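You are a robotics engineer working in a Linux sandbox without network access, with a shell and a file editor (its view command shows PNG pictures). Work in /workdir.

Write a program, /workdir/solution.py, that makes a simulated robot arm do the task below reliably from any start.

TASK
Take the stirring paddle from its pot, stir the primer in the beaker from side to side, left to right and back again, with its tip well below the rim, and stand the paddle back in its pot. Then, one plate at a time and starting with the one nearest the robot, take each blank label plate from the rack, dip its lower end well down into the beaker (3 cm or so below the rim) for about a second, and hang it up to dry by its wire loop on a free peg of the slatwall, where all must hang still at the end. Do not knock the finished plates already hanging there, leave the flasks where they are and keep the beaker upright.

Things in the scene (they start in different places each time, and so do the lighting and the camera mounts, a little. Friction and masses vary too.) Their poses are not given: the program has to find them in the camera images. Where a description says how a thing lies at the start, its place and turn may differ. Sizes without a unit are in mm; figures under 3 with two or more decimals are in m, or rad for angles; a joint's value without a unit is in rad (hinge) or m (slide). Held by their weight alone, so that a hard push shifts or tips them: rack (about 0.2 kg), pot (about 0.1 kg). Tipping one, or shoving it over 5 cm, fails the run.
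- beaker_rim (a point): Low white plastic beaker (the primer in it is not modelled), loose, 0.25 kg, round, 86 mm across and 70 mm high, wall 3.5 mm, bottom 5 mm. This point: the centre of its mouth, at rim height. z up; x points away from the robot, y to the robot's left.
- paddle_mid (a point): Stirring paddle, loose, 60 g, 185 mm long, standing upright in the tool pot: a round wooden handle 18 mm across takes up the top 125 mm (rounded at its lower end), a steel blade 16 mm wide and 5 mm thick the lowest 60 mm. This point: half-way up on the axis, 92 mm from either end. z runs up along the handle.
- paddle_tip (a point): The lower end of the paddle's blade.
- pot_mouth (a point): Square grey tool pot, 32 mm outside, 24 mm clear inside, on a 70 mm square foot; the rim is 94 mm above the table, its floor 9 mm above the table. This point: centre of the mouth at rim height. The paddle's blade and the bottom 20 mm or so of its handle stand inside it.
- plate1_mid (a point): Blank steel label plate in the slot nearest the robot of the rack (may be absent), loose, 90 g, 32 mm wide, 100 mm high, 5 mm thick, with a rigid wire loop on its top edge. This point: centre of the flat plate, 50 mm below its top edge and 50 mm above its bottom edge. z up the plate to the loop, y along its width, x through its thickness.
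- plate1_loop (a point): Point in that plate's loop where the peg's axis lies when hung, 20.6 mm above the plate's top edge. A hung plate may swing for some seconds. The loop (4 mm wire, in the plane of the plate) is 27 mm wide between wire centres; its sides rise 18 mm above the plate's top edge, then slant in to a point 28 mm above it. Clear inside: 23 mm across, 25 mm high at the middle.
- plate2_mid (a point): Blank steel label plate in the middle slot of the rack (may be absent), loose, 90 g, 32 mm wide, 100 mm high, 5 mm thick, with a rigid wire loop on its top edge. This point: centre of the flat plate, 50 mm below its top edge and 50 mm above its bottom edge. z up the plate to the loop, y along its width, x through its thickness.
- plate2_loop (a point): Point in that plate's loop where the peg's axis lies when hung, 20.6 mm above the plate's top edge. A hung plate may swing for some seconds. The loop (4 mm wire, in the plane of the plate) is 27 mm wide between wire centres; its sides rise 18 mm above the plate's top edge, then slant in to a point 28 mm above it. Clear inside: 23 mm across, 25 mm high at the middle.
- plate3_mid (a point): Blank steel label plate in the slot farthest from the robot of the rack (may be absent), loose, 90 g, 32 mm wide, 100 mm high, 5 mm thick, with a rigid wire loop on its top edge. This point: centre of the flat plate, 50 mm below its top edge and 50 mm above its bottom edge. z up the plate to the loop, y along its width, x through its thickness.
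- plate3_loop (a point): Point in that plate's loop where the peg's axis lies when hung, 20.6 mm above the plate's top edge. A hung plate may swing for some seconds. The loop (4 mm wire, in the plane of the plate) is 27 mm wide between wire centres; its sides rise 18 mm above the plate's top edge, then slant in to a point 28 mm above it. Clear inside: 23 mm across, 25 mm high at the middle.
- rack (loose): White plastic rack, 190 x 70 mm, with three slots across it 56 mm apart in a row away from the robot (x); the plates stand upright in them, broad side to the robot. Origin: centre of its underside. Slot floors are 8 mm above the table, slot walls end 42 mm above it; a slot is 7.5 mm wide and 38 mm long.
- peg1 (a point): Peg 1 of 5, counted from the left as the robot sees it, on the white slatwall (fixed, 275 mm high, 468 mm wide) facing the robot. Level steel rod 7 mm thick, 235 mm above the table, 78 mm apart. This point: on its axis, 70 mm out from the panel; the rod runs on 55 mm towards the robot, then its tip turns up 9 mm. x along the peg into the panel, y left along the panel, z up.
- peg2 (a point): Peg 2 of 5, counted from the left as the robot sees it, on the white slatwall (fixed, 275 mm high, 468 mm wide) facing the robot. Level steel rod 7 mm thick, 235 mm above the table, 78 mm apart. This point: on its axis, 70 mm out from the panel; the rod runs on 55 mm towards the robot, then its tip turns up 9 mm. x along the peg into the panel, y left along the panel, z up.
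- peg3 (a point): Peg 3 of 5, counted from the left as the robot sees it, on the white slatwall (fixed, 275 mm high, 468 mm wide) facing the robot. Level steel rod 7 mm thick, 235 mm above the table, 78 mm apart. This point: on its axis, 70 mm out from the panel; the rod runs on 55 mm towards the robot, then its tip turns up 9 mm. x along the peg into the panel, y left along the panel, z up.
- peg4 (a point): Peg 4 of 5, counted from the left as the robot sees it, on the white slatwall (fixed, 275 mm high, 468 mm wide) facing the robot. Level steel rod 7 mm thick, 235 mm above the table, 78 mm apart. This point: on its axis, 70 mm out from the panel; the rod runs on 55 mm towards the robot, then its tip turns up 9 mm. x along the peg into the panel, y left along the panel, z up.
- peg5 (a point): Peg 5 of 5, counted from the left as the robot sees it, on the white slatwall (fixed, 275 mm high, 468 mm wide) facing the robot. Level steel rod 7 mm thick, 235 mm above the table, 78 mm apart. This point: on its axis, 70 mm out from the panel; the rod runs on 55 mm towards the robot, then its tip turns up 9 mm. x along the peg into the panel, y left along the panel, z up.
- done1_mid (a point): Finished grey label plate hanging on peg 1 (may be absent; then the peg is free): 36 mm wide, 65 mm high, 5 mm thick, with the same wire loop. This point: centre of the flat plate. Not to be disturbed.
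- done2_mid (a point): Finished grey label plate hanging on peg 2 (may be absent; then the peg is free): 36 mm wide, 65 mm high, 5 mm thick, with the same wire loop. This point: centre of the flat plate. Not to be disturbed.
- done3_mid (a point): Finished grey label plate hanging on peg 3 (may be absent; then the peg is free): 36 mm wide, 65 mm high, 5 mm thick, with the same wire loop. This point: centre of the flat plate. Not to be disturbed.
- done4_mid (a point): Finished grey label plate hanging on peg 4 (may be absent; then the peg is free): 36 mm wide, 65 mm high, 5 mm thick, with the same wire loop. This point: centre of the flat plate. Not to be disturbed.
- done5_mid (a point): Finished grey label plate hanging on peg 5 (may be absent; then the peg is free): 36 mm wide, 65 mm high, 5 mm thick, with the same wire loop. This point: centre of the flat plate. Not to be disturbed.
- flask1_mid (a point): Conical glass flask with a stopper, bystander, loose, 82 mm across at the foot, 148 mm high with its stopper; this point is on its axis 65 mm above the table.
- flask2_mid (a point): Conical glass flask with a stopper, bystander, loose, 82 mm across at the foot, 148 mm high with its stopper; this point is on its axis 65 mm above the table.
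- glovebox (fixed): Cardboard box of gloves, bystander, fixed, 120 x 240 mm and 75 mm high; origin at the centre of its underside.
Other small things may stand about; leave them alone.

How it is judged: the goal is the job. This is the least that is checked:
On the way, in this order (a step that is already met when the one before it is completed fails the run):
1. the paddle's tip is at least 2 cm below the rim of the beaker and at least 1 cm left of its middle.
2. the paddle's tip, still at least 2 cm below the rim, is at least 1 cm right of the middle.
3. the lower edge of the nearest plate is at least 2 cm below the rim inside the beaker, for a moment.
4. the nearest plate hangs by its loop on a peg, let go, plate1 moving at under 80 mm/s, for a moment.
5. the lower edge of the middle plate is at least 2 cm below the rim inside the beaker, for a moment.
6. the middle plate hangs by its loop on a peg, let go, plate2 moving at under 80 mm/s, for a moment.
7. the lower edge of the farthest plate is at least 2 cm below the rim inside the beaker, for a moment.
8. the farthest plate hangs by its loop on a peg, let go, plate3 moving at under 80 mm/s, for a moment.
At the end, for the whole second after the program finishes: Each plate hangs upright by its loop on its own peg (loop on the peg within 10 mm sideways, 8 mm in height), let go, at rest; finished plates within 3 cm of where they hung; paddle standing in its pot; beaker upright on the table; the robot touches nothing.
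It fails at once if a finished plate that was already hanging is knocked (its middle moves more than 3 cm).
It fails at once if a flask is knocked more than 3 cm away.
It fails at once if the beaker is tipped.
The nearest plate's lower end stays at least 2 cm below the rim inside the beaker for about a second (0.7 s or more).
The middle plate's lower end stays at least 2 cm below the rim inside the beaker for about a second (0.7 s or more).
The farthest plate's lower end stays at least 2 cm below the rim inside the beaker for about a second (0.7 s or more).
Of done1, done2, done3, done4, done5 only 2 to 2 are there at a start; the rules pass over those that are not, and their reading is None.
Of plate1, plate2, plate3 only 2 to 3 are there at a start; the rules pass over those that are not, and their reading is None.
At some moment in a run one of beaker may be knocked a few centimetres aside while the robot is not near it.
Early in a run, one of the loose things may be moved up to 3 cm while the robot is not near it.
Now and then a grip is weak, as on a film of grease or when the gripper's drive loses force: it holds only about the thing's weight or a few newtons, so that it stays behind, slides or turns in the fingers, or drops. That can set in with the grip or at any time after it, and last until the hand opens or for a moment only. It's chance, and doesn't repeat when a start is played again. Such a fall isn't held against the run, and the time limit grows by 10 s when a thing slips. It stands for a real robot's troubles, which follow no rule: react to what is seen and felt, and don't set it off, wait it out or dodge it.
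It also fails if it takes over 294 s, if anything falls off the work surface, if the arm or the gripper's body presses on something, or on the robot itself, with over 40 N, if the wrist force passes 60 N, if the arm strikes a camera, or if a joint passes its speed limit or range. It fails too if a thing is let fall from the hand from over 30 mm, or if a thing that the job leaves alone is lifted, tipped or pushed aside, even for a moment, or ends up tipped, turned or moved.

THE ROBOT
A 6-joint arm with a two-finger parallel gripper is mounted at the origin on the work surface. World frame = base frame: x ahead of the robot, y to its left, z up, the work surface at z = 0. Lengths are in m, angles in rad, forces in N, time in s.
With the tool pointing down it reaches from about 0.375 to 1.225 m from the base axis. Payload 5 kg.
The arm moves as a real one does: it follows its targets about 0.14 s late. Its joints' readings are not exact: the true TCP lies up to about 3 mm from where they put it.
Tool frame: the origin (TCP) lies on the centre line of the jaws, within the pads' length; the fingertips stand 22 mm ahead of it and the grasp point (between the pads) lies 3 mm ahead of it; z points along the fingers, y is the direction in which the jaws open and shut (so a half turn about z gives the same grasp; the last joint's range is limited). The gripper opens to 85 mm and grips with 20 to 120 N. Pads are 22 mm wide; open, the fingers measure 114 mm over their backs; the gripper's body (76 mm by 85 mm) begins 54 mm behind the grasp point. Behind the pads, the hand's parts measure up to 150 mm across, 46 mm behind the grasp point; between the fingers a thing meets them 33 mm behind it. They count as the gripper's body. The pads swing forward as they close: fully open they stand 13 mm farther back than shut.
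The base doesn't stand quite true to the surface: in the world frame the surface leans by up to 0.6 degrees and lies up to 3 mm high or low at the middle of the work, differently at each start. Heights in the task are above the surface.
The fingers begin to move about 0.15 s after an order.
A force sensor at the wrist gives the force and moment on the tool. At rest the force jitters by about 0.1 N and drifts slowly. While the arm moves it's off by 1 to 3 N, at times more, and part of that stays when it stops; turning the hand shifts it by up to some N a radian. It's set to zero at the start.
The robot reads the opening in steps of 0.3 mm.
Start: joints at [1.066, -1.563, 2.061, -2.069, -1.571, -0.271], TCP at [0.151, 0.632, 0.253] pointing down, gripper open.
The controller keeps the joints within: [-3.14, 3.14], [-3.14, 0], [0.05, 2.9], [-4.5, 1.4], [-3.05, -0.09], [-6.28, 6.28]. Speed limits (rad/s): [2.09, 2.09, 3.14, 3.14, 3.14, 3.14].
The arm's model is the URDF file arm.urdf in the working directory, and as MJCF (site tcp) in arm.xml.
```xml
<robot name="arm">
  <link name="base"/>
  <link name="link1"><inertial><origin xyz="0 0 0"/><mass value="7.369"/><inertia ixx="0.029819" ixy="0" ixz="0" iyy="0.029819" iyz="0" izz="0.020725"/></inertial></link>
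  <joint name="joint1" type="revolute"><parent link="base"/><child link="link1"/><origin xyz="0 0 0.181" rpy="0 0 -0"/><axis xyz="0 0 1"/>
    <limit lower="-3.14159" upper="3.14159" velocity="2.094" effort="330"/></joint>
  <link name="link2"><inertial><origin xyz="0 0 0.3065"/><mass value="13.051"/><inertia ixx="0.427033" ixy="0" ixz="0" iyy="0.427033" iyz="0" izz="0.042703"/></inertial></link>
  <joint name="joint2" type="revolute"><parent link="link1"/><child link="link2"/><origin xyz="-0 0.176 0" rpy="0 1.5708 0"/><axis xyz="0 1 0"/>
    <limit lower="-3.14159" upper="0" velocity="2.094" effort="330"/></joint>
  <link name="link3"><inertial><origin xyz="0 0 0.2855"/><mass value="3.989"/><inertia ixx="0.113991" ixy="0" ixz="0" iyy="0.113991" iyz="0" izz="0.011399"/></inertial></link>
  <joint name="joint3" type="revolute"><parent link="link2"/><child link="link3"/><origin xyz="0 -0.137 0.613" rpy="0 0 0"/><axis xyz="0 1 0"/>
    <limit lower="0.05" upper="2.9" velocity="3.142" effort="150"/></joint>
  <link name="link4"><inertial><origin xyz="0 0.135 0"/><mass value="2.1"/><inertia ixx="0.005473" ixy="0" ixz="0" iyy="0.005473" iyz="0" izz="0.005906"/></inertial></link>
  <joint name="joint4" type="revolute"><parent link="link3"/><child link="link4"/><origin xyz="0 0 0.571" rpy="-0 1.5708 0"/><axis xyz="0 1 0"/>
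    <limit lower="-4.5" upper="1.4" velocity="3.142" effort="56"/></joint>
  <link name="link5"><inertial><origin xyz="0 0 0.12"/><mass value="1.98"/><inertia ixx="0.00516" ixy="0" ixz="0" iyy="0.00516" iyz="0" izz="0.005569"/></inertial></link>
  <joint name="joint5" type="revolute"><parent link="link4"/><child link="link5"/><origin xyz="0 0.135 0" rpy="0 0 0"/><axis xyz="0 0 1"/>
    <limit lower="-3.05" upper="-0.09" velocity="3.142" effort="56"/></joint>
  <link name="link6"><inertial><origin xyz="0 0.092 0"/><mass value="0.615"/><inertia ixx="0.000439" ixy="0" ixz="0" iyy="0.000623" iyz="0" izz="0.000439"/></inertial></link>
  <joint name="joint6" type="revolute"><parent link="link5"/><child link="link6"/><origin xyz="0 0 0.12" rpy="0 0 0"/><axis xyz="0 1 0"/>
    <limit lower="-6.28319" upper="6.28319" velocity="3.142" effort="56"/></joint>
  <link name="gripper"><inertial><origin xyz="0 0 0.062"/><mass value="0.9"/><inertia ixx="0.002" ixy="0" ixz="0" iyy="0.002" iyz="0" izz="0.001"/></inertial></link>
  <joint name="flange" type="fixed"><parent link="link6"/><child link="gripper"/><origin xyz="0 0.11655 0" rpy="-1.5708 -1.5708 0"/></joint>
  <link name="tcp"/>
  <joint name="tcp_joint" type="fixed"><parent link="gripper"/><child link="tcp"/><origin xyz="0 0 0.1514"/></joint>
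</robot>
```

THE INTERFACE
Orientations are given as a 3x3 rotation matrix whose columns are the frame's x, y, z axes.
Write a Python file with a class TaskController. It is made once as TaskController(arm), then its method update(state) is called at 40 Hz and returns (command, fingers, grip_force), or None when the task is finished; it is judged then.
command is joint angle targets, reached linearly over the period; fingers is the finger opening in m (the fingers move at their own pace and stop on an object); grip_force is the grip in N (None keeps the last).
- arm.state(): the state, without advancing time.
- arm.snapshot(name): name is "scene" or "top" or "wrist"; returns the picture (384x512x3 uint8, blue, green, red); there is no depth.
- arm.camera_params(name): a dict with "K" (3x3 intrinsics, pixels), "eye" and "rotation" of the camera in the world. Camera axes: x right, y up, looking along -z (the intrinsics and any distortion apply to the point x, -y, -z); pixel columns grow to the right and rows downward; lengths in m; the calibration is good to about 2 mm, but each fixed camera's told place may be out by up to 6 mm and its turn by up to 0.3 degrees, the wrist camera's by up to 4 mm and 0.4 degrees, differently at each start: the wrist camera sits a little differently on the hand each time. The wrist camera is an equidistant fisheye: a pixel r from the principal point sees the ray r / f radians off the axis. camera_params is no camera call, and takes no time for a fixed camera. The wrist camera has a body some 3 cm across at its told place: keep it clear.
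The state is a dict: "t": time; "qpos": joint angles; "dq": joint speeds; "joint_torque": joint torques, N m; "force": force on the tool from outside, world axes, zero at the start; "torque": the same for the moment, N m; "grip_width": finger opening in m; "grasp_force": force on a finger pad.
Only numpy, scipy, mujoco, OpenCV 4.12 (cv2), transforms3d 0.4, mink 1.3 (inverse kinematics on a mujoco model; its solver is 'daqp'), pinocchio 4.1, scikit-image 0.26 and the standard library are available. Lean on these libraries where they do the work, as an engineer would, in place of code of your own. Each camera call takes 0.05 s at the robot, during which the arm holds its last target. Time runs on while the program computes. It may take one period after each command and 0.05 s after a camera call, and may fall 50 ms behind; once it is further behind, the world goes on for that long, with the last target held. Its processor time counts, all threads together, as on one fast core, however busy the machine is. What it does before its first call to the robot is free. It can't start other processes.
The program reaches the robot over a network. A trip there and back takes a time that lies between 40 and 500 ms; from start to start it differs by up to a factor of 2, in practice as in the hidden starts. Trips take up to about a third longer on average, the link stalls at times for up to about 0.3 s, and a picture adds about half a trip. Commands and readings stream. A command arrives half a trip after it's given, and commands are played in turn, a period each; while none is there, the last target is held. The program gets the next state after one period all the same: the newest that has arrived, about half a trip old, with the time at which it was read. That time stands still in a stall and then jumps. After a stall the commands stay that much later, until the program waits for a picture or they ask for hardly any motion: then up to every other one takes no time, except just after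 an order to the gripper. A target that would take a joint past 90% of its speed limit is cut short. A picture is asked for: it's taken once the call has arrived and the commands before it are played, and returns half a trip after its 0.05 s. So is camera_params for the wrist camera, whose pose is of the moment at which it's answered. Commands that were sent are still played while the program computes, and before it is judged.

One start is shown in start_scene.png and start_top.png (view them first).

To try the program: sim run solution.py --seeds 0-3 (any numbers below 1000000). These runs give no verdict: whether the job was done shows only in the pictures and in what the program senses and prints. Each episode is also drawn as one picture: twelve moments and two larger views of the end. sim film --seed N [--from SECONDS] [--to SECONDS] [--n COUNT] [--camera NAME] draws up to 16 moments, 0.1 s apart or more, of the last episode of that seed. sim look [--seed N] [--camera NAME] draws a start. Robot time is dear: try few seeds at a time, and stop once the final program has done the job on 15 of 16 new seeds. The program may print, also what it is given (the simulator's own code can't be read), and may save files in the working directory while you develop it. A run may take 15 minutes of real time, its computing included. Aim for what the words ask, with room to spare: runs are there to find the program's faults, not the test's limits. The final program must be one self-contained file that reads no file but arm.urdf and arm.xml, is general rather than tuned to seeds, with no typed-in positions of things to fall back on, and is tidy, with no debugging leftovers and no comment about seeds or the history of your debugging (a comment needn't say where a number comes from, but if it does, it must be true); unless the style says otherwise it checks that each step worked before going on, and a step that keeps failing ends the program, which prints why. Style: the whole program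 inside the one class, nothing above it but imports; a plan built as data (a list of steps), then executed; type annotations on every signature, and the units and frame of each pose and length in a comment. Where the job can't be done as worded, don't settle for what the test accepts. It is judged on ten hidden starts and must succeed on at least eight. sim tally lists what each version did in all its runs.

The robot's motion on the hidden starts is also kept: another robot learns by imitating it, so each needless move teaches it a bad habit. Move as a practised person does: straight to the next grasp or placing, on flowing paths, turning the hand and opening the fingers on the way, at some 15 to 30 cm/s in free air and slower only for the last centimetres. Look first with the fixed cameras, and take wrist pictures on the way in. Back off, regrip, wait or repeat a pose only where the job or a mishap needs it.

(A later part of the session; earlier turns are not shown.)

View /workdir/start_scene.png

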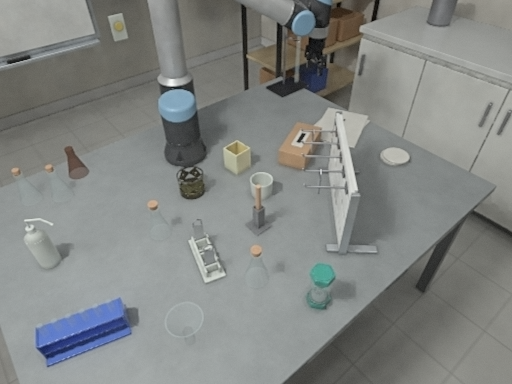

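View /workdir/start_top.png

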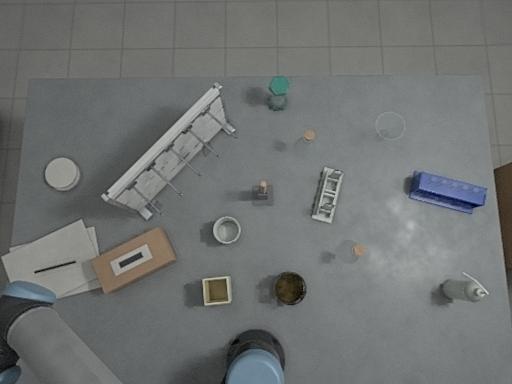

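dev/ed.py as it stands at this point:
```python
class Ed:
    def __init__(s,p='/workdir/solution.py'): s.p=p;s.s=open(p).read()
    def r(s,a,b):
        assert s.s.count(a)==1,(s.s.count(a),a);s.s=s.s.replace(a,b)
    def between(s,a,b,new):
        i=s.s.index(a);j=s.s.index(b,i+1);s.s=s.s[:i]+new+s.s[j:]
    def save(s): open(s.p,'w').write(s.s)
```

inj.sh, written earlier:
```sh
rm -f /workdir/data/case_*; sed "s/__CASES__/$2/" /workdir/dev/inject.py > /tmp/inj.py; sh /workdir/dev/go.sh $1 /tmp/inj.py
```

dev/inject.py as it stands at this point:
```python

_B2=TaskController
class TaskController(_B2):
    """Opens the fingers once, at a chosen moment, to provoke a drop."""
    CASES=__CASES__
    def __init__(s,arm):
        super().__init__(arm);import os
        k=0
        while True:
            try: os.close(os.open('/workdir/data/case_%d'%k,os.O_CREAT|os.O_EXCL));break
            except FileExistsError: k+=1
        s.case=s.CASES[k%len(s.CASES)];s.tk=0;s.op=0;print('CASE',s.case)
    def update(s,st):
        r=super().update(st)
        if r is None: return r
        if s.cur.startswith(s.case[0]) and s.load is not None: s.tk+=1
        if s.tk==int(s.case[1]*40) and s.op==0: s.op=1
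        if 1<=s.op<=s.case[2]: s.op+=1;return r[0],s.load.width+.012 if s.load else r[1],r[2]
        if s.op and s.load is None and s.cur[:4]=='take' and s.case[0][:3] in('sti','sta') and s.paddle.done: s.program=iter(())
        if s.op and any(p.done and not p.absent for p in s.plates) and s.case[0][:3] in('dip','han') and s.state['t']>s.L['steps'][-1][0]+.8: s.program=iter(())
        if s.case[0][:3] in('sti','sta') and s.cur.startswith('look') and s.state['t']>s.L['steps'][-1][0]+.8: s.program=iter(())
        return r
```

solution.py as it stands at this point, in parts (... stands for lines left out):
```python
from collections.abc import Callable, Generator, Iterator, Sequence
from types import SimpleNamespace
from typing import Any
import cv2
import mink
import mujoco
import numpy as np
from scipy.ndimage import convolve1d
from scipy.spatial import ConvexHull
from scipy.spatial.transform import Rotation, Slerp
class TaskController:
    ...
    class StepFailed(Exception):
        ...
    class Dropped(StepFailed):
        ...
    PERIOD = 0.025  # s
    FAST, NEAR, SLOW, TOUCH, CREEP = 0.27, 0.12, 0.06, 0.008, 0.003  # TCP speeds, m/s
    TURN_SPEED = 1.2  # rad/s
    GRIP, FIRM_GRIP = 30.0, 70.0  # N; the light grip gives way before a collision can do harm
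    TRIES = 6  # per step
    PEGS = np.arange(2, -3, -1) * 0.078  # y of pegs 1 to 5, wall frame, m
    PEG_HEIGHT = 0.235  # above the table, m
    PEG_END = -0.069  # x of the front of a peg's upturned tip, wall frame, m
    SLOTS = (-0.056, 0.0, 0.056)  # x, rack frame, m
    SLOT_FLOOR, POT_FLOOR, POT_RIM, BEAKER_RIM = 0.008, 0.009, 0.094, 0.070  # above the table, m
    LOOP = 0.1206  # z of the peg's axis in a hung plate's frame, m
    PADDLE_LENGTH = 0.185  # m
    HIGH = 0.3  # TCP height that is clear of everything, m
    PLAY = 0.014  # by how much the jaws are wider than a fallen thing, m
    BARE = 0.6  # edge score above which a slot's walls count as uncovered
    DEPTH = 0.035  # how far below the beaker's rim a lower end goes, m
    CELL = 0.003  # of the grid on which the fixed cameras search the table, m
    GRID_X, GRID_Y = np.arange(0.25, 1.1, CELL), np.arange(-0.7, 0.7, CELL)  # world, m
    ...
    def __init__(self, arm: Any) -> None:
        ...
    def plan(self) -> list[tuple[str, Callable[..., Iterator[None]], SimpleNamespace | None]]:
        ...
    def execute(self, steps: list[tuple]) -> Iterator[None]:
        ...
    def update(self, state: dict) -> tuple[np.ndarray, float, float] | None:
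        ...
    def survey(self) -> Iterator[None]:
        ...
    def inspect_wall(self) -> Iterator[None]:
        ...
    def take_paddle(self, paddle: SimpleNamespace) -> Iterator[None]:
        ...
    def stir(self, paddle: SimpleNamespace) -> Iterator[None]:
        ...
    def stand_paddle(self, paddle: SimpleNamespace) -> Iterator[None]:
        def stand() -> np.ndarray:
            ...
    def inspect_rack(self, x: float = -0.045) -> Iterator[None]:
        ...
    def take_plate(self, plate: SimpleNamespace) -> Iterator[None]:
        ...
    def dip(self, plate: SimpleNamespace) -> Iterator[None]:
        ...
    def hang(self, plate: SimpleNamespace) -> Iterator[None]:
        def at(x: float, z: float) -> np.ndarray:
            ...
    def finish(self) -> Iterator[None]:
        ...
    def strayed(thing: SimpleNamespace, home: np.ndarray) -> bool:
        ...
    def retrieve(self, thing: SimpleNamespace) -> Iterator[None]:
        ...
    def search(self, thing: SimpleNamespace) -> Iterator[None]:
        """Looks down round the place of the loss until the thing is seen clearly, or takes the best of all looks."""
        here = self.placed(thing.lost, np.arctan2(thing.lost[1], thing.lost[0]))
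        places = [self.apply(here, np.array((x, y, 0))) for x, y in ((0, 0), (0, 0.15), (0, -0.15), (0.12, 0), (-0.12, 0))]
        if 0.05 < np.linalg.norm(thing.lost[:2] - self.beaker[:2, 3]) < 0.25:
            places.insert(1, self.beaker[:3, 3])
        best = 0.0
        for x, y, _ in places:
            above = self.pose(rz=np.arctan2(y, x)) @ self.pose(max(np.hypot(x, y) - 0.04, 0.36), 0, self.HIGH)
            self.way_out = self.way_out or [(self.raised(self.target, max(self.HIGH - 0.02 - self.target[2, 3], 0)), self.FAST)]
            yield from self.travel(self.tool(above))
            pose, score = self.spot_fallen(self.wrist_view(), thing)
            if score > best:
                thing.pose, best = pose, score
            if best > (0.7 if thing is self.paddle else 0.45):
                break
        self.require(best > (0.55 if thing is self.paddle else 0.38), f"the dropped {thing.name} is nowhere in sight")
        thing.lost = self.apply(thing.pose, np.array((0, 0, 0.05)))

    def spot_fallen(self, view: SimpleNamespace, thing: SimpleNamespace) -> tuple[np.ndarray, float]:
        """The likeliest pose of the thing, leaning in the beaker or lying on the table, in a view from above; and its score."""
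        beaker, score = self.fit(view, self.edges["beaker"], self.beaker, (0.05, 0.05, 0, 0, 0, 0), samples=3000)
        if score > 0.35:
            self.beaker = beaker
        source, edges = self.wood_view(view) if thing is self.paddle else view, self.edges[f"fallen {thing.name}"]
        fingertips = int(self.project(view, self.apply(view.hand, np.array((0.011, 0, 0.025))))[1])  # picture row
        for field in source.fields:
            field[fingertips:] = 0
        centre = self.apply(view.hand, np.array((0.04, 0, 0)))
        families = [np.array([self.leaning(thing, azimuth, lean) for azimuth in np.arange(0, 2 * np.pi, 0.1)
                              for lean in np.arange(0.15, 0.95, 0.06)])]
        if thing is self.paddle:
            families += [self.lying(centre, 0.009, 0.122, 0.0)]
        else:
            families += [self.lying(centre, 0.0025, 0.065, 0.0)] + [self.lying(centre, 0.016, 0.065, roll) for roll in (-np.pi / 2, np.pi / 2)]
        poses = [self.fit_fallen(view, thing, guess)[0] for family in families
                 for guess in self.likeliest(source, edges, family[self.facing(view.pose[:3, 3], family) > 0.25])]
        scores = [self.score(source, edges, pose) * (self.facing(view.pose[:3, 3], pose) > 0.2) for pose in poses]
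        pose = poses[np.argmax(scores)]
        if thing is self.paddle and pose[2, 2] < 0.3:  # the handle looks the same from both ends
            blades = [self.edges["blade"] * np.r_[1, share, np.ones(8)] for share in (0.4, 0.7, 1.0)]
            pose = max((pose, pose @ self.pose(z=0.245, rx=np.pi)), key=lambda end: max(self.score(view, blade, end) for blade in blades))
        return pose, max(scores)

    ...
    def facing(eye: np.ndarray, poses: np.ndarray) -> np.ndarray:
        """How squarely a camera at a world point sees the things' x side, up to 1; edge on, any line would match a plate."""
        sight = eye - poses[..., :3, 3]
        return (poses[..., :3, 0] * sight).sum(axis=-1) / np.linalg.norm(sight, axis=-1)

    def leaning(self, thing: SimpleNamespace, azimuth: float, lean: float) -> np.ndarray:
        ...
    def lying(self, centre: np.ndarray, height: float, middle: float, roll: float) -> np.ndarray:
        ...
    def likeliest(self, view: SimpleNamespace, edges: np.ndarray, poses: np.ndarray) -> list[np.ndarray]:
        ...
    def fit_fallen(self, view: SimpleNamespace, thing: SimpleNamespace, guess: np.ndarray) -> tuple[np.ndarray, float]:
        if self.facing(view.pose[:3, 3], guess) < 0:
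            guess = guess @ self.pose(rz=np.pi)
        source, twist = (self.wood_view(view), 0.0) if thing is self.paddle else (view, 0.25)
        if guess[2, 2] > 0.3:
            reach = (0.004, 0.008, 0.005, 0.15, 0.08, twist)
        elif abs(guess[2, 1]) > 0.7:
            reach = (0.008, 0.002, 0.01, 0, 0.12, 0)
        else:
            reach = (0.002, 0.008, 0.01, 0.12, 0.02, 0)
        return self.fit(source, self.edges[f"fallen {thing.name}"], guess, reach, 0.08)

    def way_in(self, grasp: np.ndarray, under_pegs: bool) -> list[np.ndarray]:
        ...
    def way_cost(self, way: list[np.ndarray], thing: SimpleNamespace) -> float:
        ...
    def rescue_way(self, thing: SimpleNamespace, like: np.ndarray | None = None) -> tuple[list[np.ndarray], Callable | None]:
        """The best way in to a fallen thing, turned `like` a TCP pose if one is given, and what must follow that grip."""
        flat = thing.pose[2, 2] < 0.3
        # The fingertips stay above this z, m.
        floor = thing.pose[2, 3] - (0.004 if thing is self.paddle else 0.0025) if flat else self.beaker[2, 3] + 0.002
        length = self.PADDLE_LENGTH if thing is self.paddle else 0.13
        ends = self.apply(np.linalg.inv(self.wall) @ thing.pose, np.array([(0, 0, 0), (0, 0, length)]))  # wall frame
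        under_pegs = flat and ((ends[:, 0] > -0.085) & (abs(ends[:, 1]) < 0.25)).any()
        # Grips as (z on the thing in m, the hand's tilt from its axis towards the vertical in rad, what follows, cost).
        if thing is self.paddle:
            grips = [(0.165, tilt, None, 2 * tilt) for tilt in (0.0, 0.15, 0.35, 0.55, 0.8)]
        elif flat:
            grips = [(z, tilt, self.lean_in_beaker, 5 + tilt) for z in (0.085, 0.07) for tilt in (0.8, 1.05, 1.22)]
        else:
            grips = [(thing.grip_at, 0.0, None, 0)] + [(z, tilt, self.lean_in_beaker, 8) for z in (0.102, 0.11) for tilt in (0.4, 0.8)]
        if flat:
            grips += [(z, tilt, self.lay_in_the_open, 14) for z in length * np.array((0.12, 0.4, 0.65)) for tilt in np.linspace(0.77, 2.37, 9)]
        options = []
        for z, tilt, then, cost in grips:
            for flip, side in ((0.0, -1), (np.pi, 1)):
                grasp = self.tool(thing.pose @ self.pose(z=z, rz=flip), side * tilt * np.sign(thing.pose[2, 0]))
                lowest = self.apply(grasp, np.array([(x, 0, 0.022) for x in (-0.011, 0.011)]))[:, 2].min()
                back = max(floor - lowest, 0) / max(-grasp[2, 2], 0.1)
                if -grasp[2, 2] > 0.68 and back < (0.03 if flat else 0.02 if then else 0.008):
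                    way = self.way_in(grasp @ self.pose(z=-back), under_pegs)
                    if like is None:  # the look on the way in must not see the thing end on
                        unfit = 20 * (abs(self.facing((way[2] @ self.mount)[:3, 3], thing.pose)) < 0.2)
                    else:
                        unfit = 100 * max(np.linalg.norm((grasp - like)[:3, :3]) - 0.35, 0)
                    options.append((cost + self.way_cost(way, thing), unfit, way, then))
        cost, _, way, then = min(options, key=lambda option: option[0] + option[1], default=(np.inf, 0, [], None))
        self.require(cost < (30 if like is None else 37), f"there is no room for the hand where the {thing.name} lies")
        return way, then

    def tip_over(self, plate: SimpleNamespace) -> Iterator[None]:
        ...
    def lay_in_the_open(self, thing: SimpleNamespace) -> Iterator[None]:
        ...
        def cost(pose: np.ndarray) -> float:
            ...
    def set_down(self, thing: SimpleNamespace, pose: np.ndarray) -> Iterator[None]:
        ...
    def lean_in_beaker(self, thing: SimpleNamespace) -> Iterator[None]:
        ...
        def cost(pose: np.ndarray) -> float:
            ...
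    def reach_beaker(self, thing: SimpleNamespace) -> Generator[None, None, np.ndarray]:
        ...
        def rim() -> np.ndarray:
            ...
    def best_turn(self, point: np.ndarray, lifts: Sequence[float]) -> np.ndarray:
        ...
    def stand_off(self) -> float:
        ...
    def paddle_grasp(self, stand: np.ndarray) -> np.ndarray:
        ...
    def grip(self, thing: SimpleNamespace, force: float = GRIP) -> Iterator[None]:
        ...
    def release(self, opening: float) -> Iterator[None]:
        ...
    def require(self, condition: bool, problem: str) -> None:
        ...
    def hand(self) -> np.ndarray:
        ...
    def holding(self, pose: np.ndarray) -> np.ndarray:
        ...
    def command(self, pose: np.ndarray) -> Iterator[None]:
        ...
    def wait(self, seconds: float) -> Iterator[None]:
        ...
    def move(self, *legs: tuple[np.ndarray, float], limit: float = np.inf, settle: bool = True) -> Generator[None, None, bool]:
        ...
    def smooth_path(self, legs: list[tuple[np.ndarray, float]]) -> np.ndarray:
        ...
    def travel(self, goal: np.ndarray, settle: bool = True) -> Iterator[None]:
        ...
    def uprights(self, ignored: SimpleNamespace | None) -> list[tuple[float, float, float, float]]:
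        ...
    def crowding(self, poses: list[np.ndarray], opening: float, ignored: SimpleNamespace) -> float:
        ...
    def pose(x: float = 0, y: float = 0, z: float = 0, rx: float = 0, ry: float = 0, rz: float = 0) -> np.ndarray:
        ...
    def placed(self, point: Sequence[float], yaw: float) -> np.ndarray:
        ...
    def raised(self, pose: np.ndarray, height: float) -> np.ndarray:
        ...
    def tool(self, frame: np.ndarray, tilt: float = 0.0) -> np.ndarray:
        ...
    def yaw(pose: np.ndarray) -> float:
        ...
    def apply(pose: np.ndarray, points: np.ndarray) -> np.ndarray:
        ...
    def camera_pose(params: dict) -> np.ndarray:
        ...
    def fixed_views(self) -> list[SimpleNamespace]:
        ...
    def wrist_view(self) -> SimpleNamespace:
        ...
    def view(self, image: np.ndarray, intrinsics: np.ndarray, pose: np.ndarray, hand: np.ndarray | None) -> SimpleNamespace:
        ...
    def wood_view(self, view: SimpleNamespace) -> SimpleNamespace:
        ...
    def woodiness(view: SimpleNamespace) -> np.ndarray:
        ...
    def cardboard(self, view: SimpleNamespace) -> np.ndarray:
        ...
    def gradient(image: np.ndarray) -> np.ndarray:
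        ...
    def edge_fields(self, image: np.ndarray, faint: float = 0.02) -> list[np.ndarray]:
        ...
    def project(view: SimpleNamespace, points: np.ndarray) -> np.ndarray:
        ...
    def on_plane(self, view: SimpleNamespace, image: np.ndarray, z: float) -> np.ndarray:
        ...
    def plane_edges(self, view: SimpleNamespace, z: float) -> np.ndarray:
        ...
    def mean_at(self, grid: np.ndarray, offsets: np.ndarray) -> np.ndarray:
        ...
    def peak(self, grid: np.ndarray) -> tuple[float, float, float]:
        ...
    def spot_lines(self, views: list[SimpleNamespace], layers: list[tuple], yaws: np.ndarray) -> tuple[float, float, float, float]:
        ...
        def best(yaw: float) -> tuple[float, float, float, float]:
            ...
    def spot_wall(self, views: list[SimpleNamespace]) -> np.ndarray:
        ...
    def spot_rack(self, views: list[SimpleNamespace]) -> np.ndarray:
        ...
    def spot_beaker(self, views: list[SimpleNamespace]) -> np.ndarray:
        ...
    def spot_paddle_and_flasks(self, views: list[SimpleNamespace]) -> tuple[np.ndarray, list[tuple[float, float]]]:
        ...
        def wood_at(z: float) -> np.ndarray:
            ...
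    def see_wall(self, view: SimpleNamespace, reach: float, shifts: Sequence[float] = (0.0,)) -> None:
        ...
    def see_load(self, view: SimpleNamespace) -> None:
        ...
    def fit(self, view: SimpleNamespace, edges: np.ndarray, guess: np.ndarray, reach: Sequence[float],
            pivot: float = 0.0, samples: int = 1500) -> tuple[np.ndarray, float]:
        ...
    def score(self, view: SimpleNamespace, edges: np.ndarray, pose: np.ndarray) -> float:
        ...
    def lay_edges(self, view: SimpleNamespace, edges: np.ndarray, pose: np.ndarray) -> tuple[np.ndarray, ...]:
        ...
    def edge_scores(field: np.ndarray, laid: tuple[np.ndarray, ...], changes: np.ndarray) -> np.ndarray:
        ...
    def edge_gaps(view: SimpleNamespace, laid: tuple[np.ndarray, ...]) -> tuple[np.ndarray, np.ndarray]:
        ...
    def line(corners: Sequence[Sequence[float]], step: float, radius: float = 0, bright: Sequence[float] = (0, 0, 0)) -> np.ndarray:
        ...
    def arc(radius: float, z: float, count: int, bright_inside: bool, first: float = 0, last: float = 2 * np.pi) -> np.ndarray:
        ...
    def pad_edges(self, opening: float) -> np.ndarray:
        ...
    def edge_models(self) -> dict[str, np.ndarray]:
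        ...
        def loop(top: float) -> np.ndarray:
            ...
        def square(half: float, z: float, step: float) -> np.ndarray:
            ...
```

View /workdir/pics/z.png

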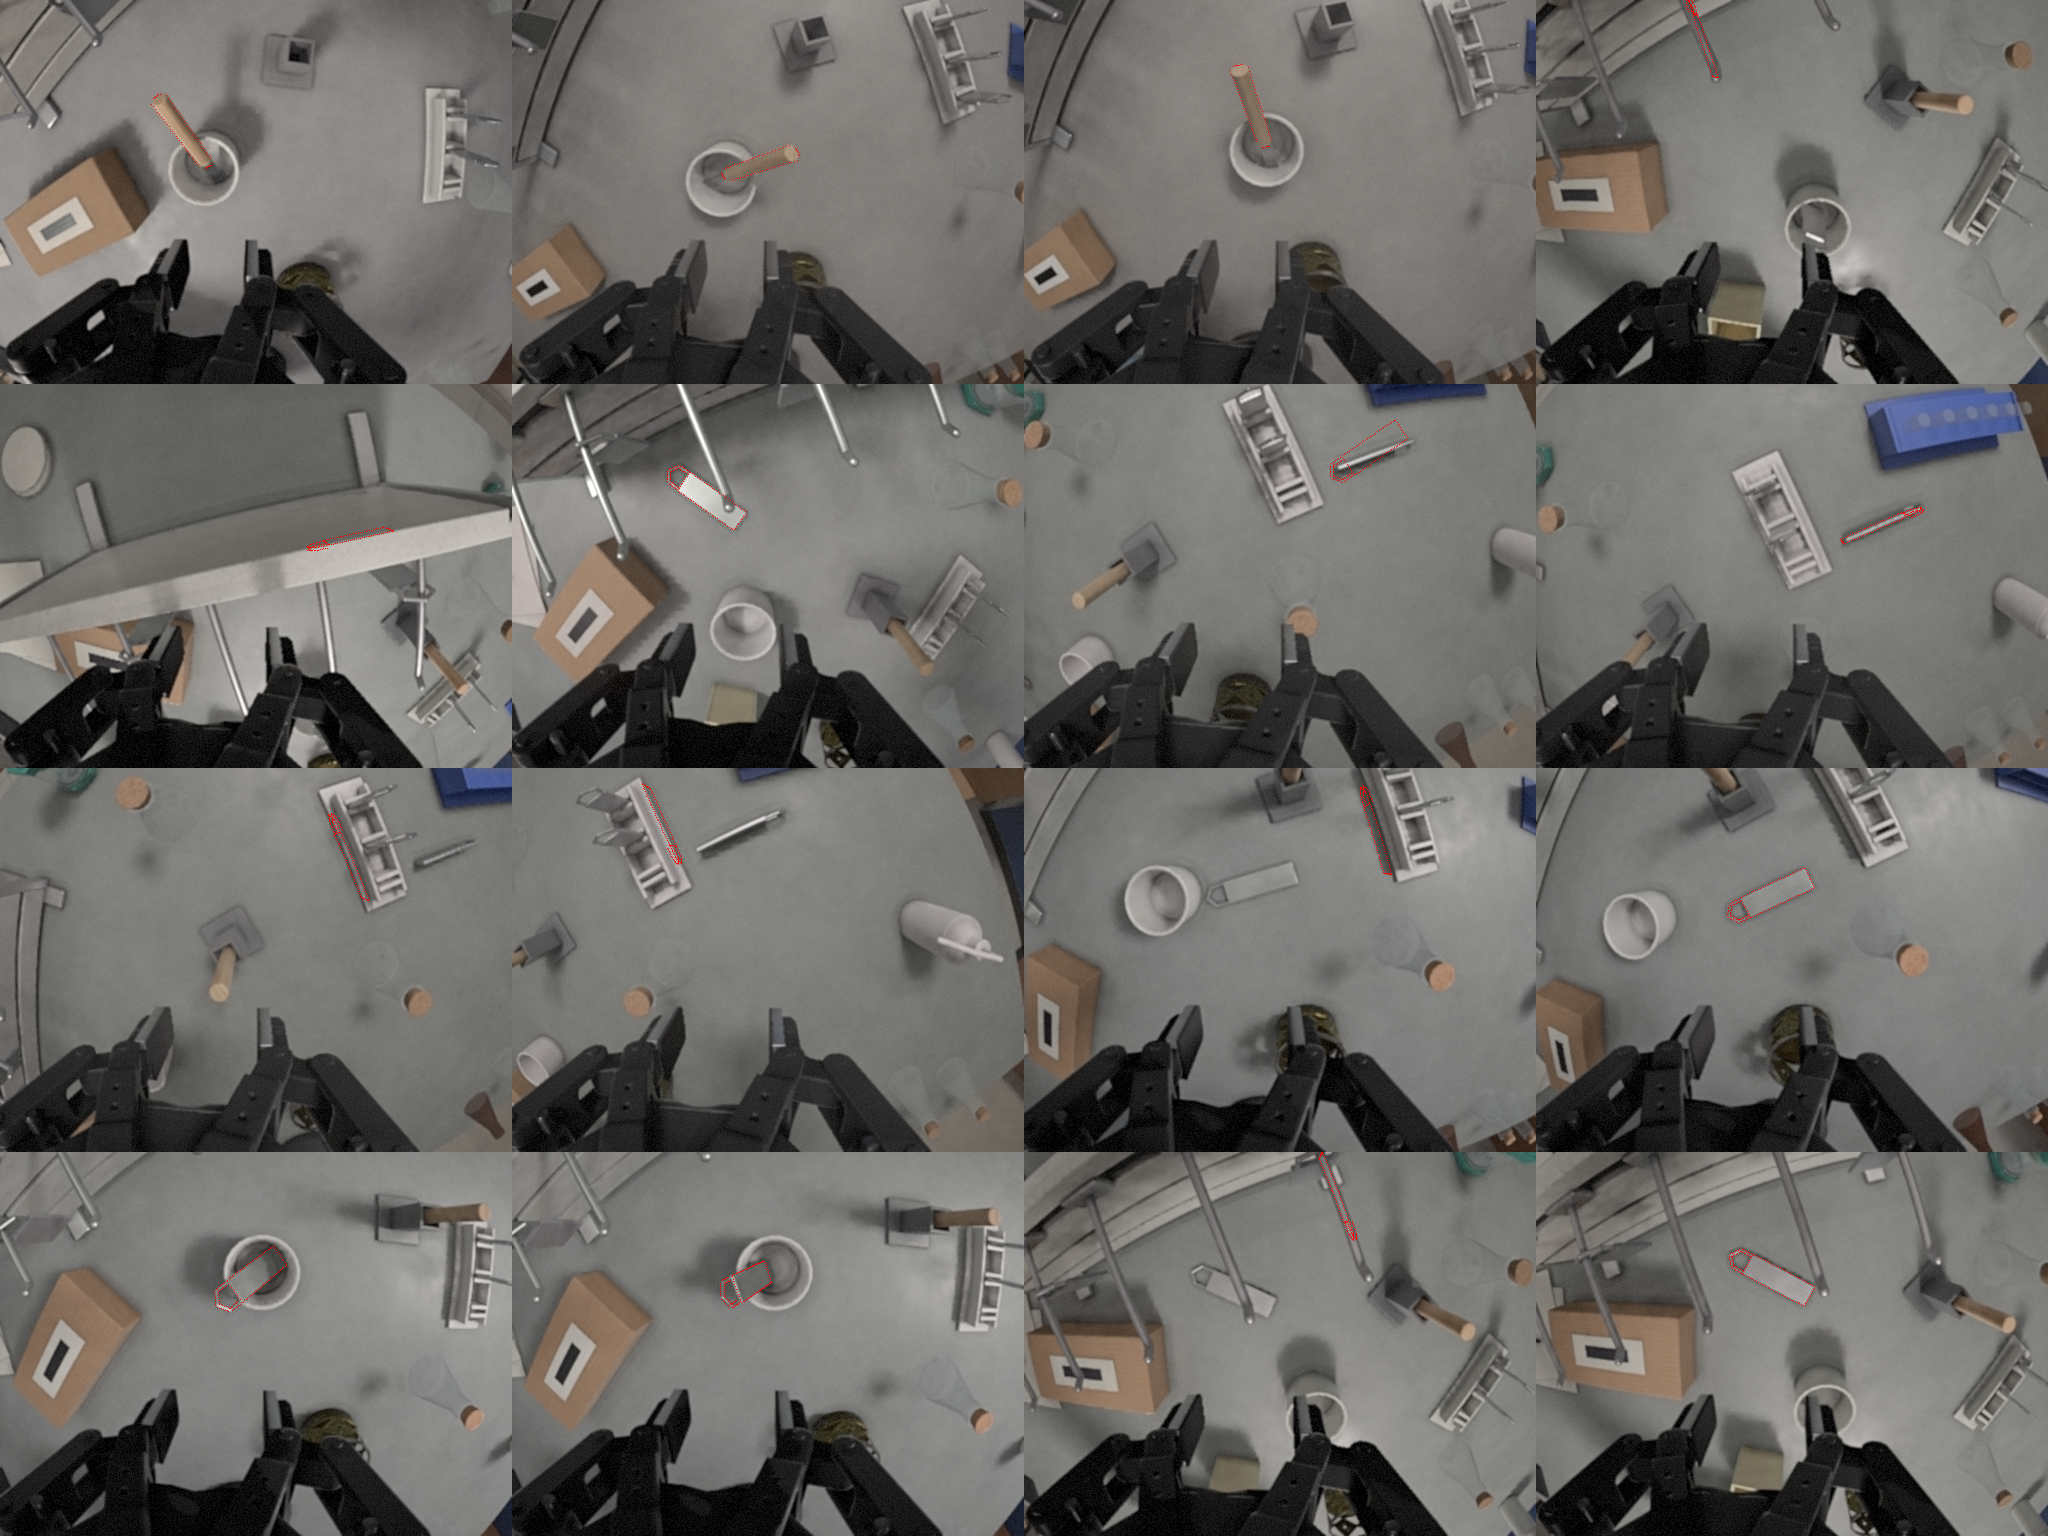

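```bash
cd /workdir/dev; python - <<'E'
from ed import Ed
e=Ed()
e.between("        here = self.placed(thing.lost","            pose, score = self.spot_fallen",'''        here = self.placed(thing.lost, np.arctan2(thing.lost[1], thing.lost[0]))
        places = [self.apply(here, np.array((x, y, 0))) for x, y in ((0, 0), (0, 0.15), (0, -0.15), (0.12, 0), (-0.12, 0))]
        looks = [self.pose(rz=np.arctan2(y, x)) @ self.pose(max(np.hypot(x, y) - 0.04, 0.36), 0, self.HIGH) for x, y, _ in places]
        to_beaker = np.linalg.norm(thing.lost[:2] - self.beaker[:2, 3])
        if to_beaker < 0.25:
            heading = np.arctan2(self.target[0, 1], -self.target[1, 1])
            looks.insert(int(to_beaker > 0.05), self.placed((*self.beaker[:2, 3], self.HIGH - 0.04), heading))
        best = 0.0
        for look in looks:
            self.way_out = self.way_out or [(self.raised(self.target, max(self.HIGH - 0.04 - self.target[2, 3], 0)), self.FAST)]
            yield from self.travel(self.tool(look))
''')
e.between("        centre = self.apply(view.hand, np.array((0.04","        if thing is self.paddle and pose[2, 2] < 0.3:  # the handle",'''        eye, centre = view.pose[:3, 3], self.apply(view.hand, np.array((0.04, 0, 0)))

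        def best_of(*families: np.ndarray) -> tuple[np.ndarray, float]:
            poses = [self.fit_fallen(view, thing, guess)[0] for family in families
                     for guess in self.likeliest(source, edges, family[self.facing(eye, family) > 0.22])]
            return max(((pose, self.score(source, edges, pose) * (self.facing(eye, pose) > 0.18)) for pose in poses), key=lambda fit: fit[1])

        leaning = np.array([self.leaning(thing, azimuth, lean) for azimuth in np.arange(0, 2 * np.pi, 0.1) for lean in np.arange(0.15, 0.95, 0.06)])
        if thing is self.paddle:
            pose, score = best_of(leaning, self.lying(centre, 0.009, 0.122, 0.0))
        else:
            steps = np.arange(-0.024, 0.025, 0.004)
            upright = np.array([self.beaker @ self.pose(x, y, -0.065, rz=yaw) for x in steps for y in steps for yaw in np.arange(0, 2 * np.pi, 0.2)])
            pose, score = best_of(leaning, upright, self.lying(centre, 0.0025, 0.065, 0.0))
            if score < 0.38:  # it may stand on a long edge, and then looks like any other line
                self.blank(source, self.rack, (-0.1, 0.1), (-0.042, 0.042), (0, 0.05))
                self.blank(source, self.wall, (0.06, 0.11), (-0.25, 0.25), (-0.235, 0.045))
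                for y in self.PEGS:
                    self.blank(source, self.wall, (-0.072, 0.07), (y - 0.008, y + 0.008), (-0.004, 0.01))
                pose, score = best_of(*[self.lying(centre, 0.016, 0.065, roll) for roll in (-np.pi / 2, np.pi / 2)])
                score = min(0.8 * score, 0.38 + 0.08 * score)
''')
e.r("        return pose, max(scores)\n",'''        return pose, score

    def blank(self, view: SimpleNamespace, frame: np.ndarray, *spans: tuple[float, float]) -> None:
        """Wipes out the edges that a view shows of a box, given by its spans along a frame's axes (m)."""
        points = np.stack(np.meshgrid(*[np.linspace(*span, 5) for span in spans]), axis=-1).reshape(-1, 3)
        outline = cv2.convexHull(np.int32(self.project(view, self.apply(frame, points))))
        for field in view.fields:
            cv2.fillConvexPoly(field, outline, (0, 0, 0, 0))
''')
e.r("sight = eye - poses[..., :3, 3]","sight = eye - poses[..., :3, 3] - 0.09 * poses[..., :3, 2]")
e.r("for tilt in (0.0, 0.15, 0.35, 0.55, 0.8)]","for tilt in (0.0, 0.15, 0.35, 0.55, 0.8)] + [(0.13, tilt, None, 4) for tilt in (0.8, 1.0)]")
e.r("        if self.facing(view.pose[:3, 3], guess) < 0:","        if self.facing(view.pose[:3, 3], guess) < 0:")
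e.r("side * tilt * np.sign(thing.pose[2, 0]))\n                lowest","side * np.copysign(tilt, thing.pose[2, 0]))\n                lowest")
e.save()
e=Ed('inject.py')
e.r("        if r is None: return r\n","        if r is None: return r\n        if s.state['t']>115 or s.attempt>1: s.program=iter(())\n")
e.save()
E
cd ..; python dev/t.py; sh dev/inj.sh 10-15 "[('dip',1.3,10),('dip',3.4,50),('stir',3.0,80),('hang',0.9,10),('sta',1.1,10),('dip',1.0,10)]"
```

```text
219519772 6 0.9 [0.409 0.02  0.012] [ 0.807 -0.096  0.583] (None, np.float64(5.4), 'slant 0.11', 'tilt -1.00') 2.6 0.0
219592580 6 0.83 [0.423 0.009 0.009] [ 0.794 -0.039  0.606] (None, np.float64(0.8), 'slant 0.77', 'tilt -0.15') 2.6 0.0
219592580 12 0.83 [ 0.403 -0.075  0.008] [0.77  0.138 0.623] (None, np.float64(0.4), 'slant 0.37', 'tilt -0.55') 2.0 0.0
219519780 9 0.28 [ 0.601 -0.006  0.013] [0. 1. 0.] StepFailed('there is no room for the hand where the plate lies') 3.2 0.0
219519780 10 0.05 [0.666 0.066 0.013] [ 0. -1.  0.] StepFailed('there is no room for the hand where the plate lies') 2.4 0.0
219519950 9 0.65 [ 0.546  0.204 -0.001] [ 1.    -0.     0.002] ('lay_in_the_open', np.float64(0.4), 'slant 0.40', 'tilt -1.17') 2.0 0.2
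219602382 8 0.2 [ 0.57  -0.439  0.016] [ 0. -1.  0.] StepFailed('there is no room for the hand where the plate lies') 3.4 0.0
219602382 9 0.43 [ 0.479 -0.428  0.015] [0. 1. 0.] StepFailed('there is no room for the hand where the plate lies') 3.7 0.0
219602382 10 0.19 [ 0.585 -0.112  0.015] [0. 1. 0.] StepFailed('there is no room for the hand where the plate lies') 4.0 0.0
219602382 11 0.35 [ 0.486 -0.656  0.015] [0. 1. 0.] StepFailed('there is no room for the hand where the plate lies') 3.4 0.0
219519673 8 0.59 [ 0.482 -0.126 -0.002] [1.    0.    0.003] ('lay_in_the_open', np.float64(0.0), 'slant 0.00', 'tilt -1.57') 2.4 0.3
219519673 10 0.54 [ 0.46  -0.191 -0.002] [1.    0.    0.001] ('lean_in_beaker', np.float64(0.5), 'slant 0.52', 'tilt -1.05') 2.5 0.2
219519673 12 0.56 [0.505 0.029 0.003] [ 0.699 -0.014  0.715] ('lean_in_beaker', np.float64(9.9), 'slant 0.37', 'tilt -0.40') 2.1 0.0
219519673 14 0.47 [0.484 0.057 0.003] [0.359 0.006 0.933] (None, np.float64(8.5), 'slant 0.37', 'tilt 0.00') 1.9 0.0
219316981 10 0.49 [ 0.55   0.143 -0.002] [ 1. -0.  0.] ('lay_in_the_open', np.float64(0.4), 'slant 0.40', 'tilt -1.17') 2.0 0.2
219316981 17 0.63 [ 0.551  0.143 -0.002] [ 1.    -0.     0.003] ('lay_in_the_open', np.float64(0.4), 'slant 0.40', 'tilt -1.17') 2.1 0.3
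seed 10: stopped at 39.75 s: the arm or the gripper's body pressed on something with over 40 N (gripper body on slatwall_c6) (39.75 s, 2.08 s of it while the program computed)
  peaks (forces smoothed over 0.04 s; joint_speed as a share of its limit): {'wrist_N': 43.66, 'joint_speed': 0.47}
  printed:
    LOG 220334844
    CASE ('hang', 0.9, 10)
    27.1 s: could not hang plate 2: the plate slipped out of the fingers
    38.3 s: could not take plate 2: the fingers closed to 0 mm
seed 11: ran (77.0 s, 8.43 s of it while the program computed)
  peaks (forces smoothed over 0.04 s; joint_speed as a share of its limit): {'wrist_N': 22.13, 'joint_speed': 0.55}
  printed:
    LOG 220334500
    CASE ('dip', 1.3, 10)
    21.8 s: could not dip plate 1: the plate slipped out of the fingers
    48.1 s: could not take plate 1: the plate is not where it seemed to lie
    75.4 s: could not take plate 1: the fingers closed to 0 mm
seed 12: ran (32.89 s, 0.92 s of it while the program computed)
  peaks (forces smoothed over 0.04 s; joint_speed as a share of its limit): {'wrist_N': 11.16, 'joint_speed': 0.48}
  printed:
    LOG 220334498
    CASE ('dip', 3.4, 50)
seed 13: ran (30.13 s, 3.4 s of it while the program computed)
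  peaks (forces smoothed over 0.04 s; joint_speed as a share of its limit): {'wrist_N': 2.28, 'joint_speed': 0.66}
  printed:
    LOG 220334703
    CASE ('stir', 3.0, 80)
    12.6 s: could not stand the paddle in its pot: the paddle slipped out of the fingers
seed 14: ran (30.42 s, 2.2 s of it while the program computed)
  peaks (forces smoothed over 0.04 s; joint_speed as a share of its limit): {'wrist_N': 40.23, 'joint_speed': 0.47}
  printed:
    LOG 220387017
    CASE ('sta', 1.1, 10)
    14.2 s: could not stand the paddle in its pot: the paddle slipped out of the fingers
    28.9 s: could not stand the paddle in its pot: the paddle caught on the pot
seed 15: ran (116.61 s, 10.02 s of it while the program computed)
  peaks (forces smoothed over 0.04 s; joint_speed as a share of its limit): {'wrist_N': 28.9, 'joint_speed': 0.53}
  printed:
    LOG 220399165
    CASE ('dip', 1.0, 10)
    22.0 s: could not dip plate 1: the plate slipped out of the fingers
    35.3 s: could not take plate 1: the plate slipped out of the fingers
seed 10 drawn, picture: /workdir/pics/film_58_10.png
seed 11 drawn, picture: /workdir/pics/film_58_11.png
seed 12 drawn, picture: /workdir/pics/film_58_12.png
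seed 13 drawn, picture: /workdir/pics/film_58_13.png
seed 14 drawn, picture: /workdir/pics/film_58_14.png
seed 15 drawn, picture: /workdir/pics/film_58_15.png
6 run
```

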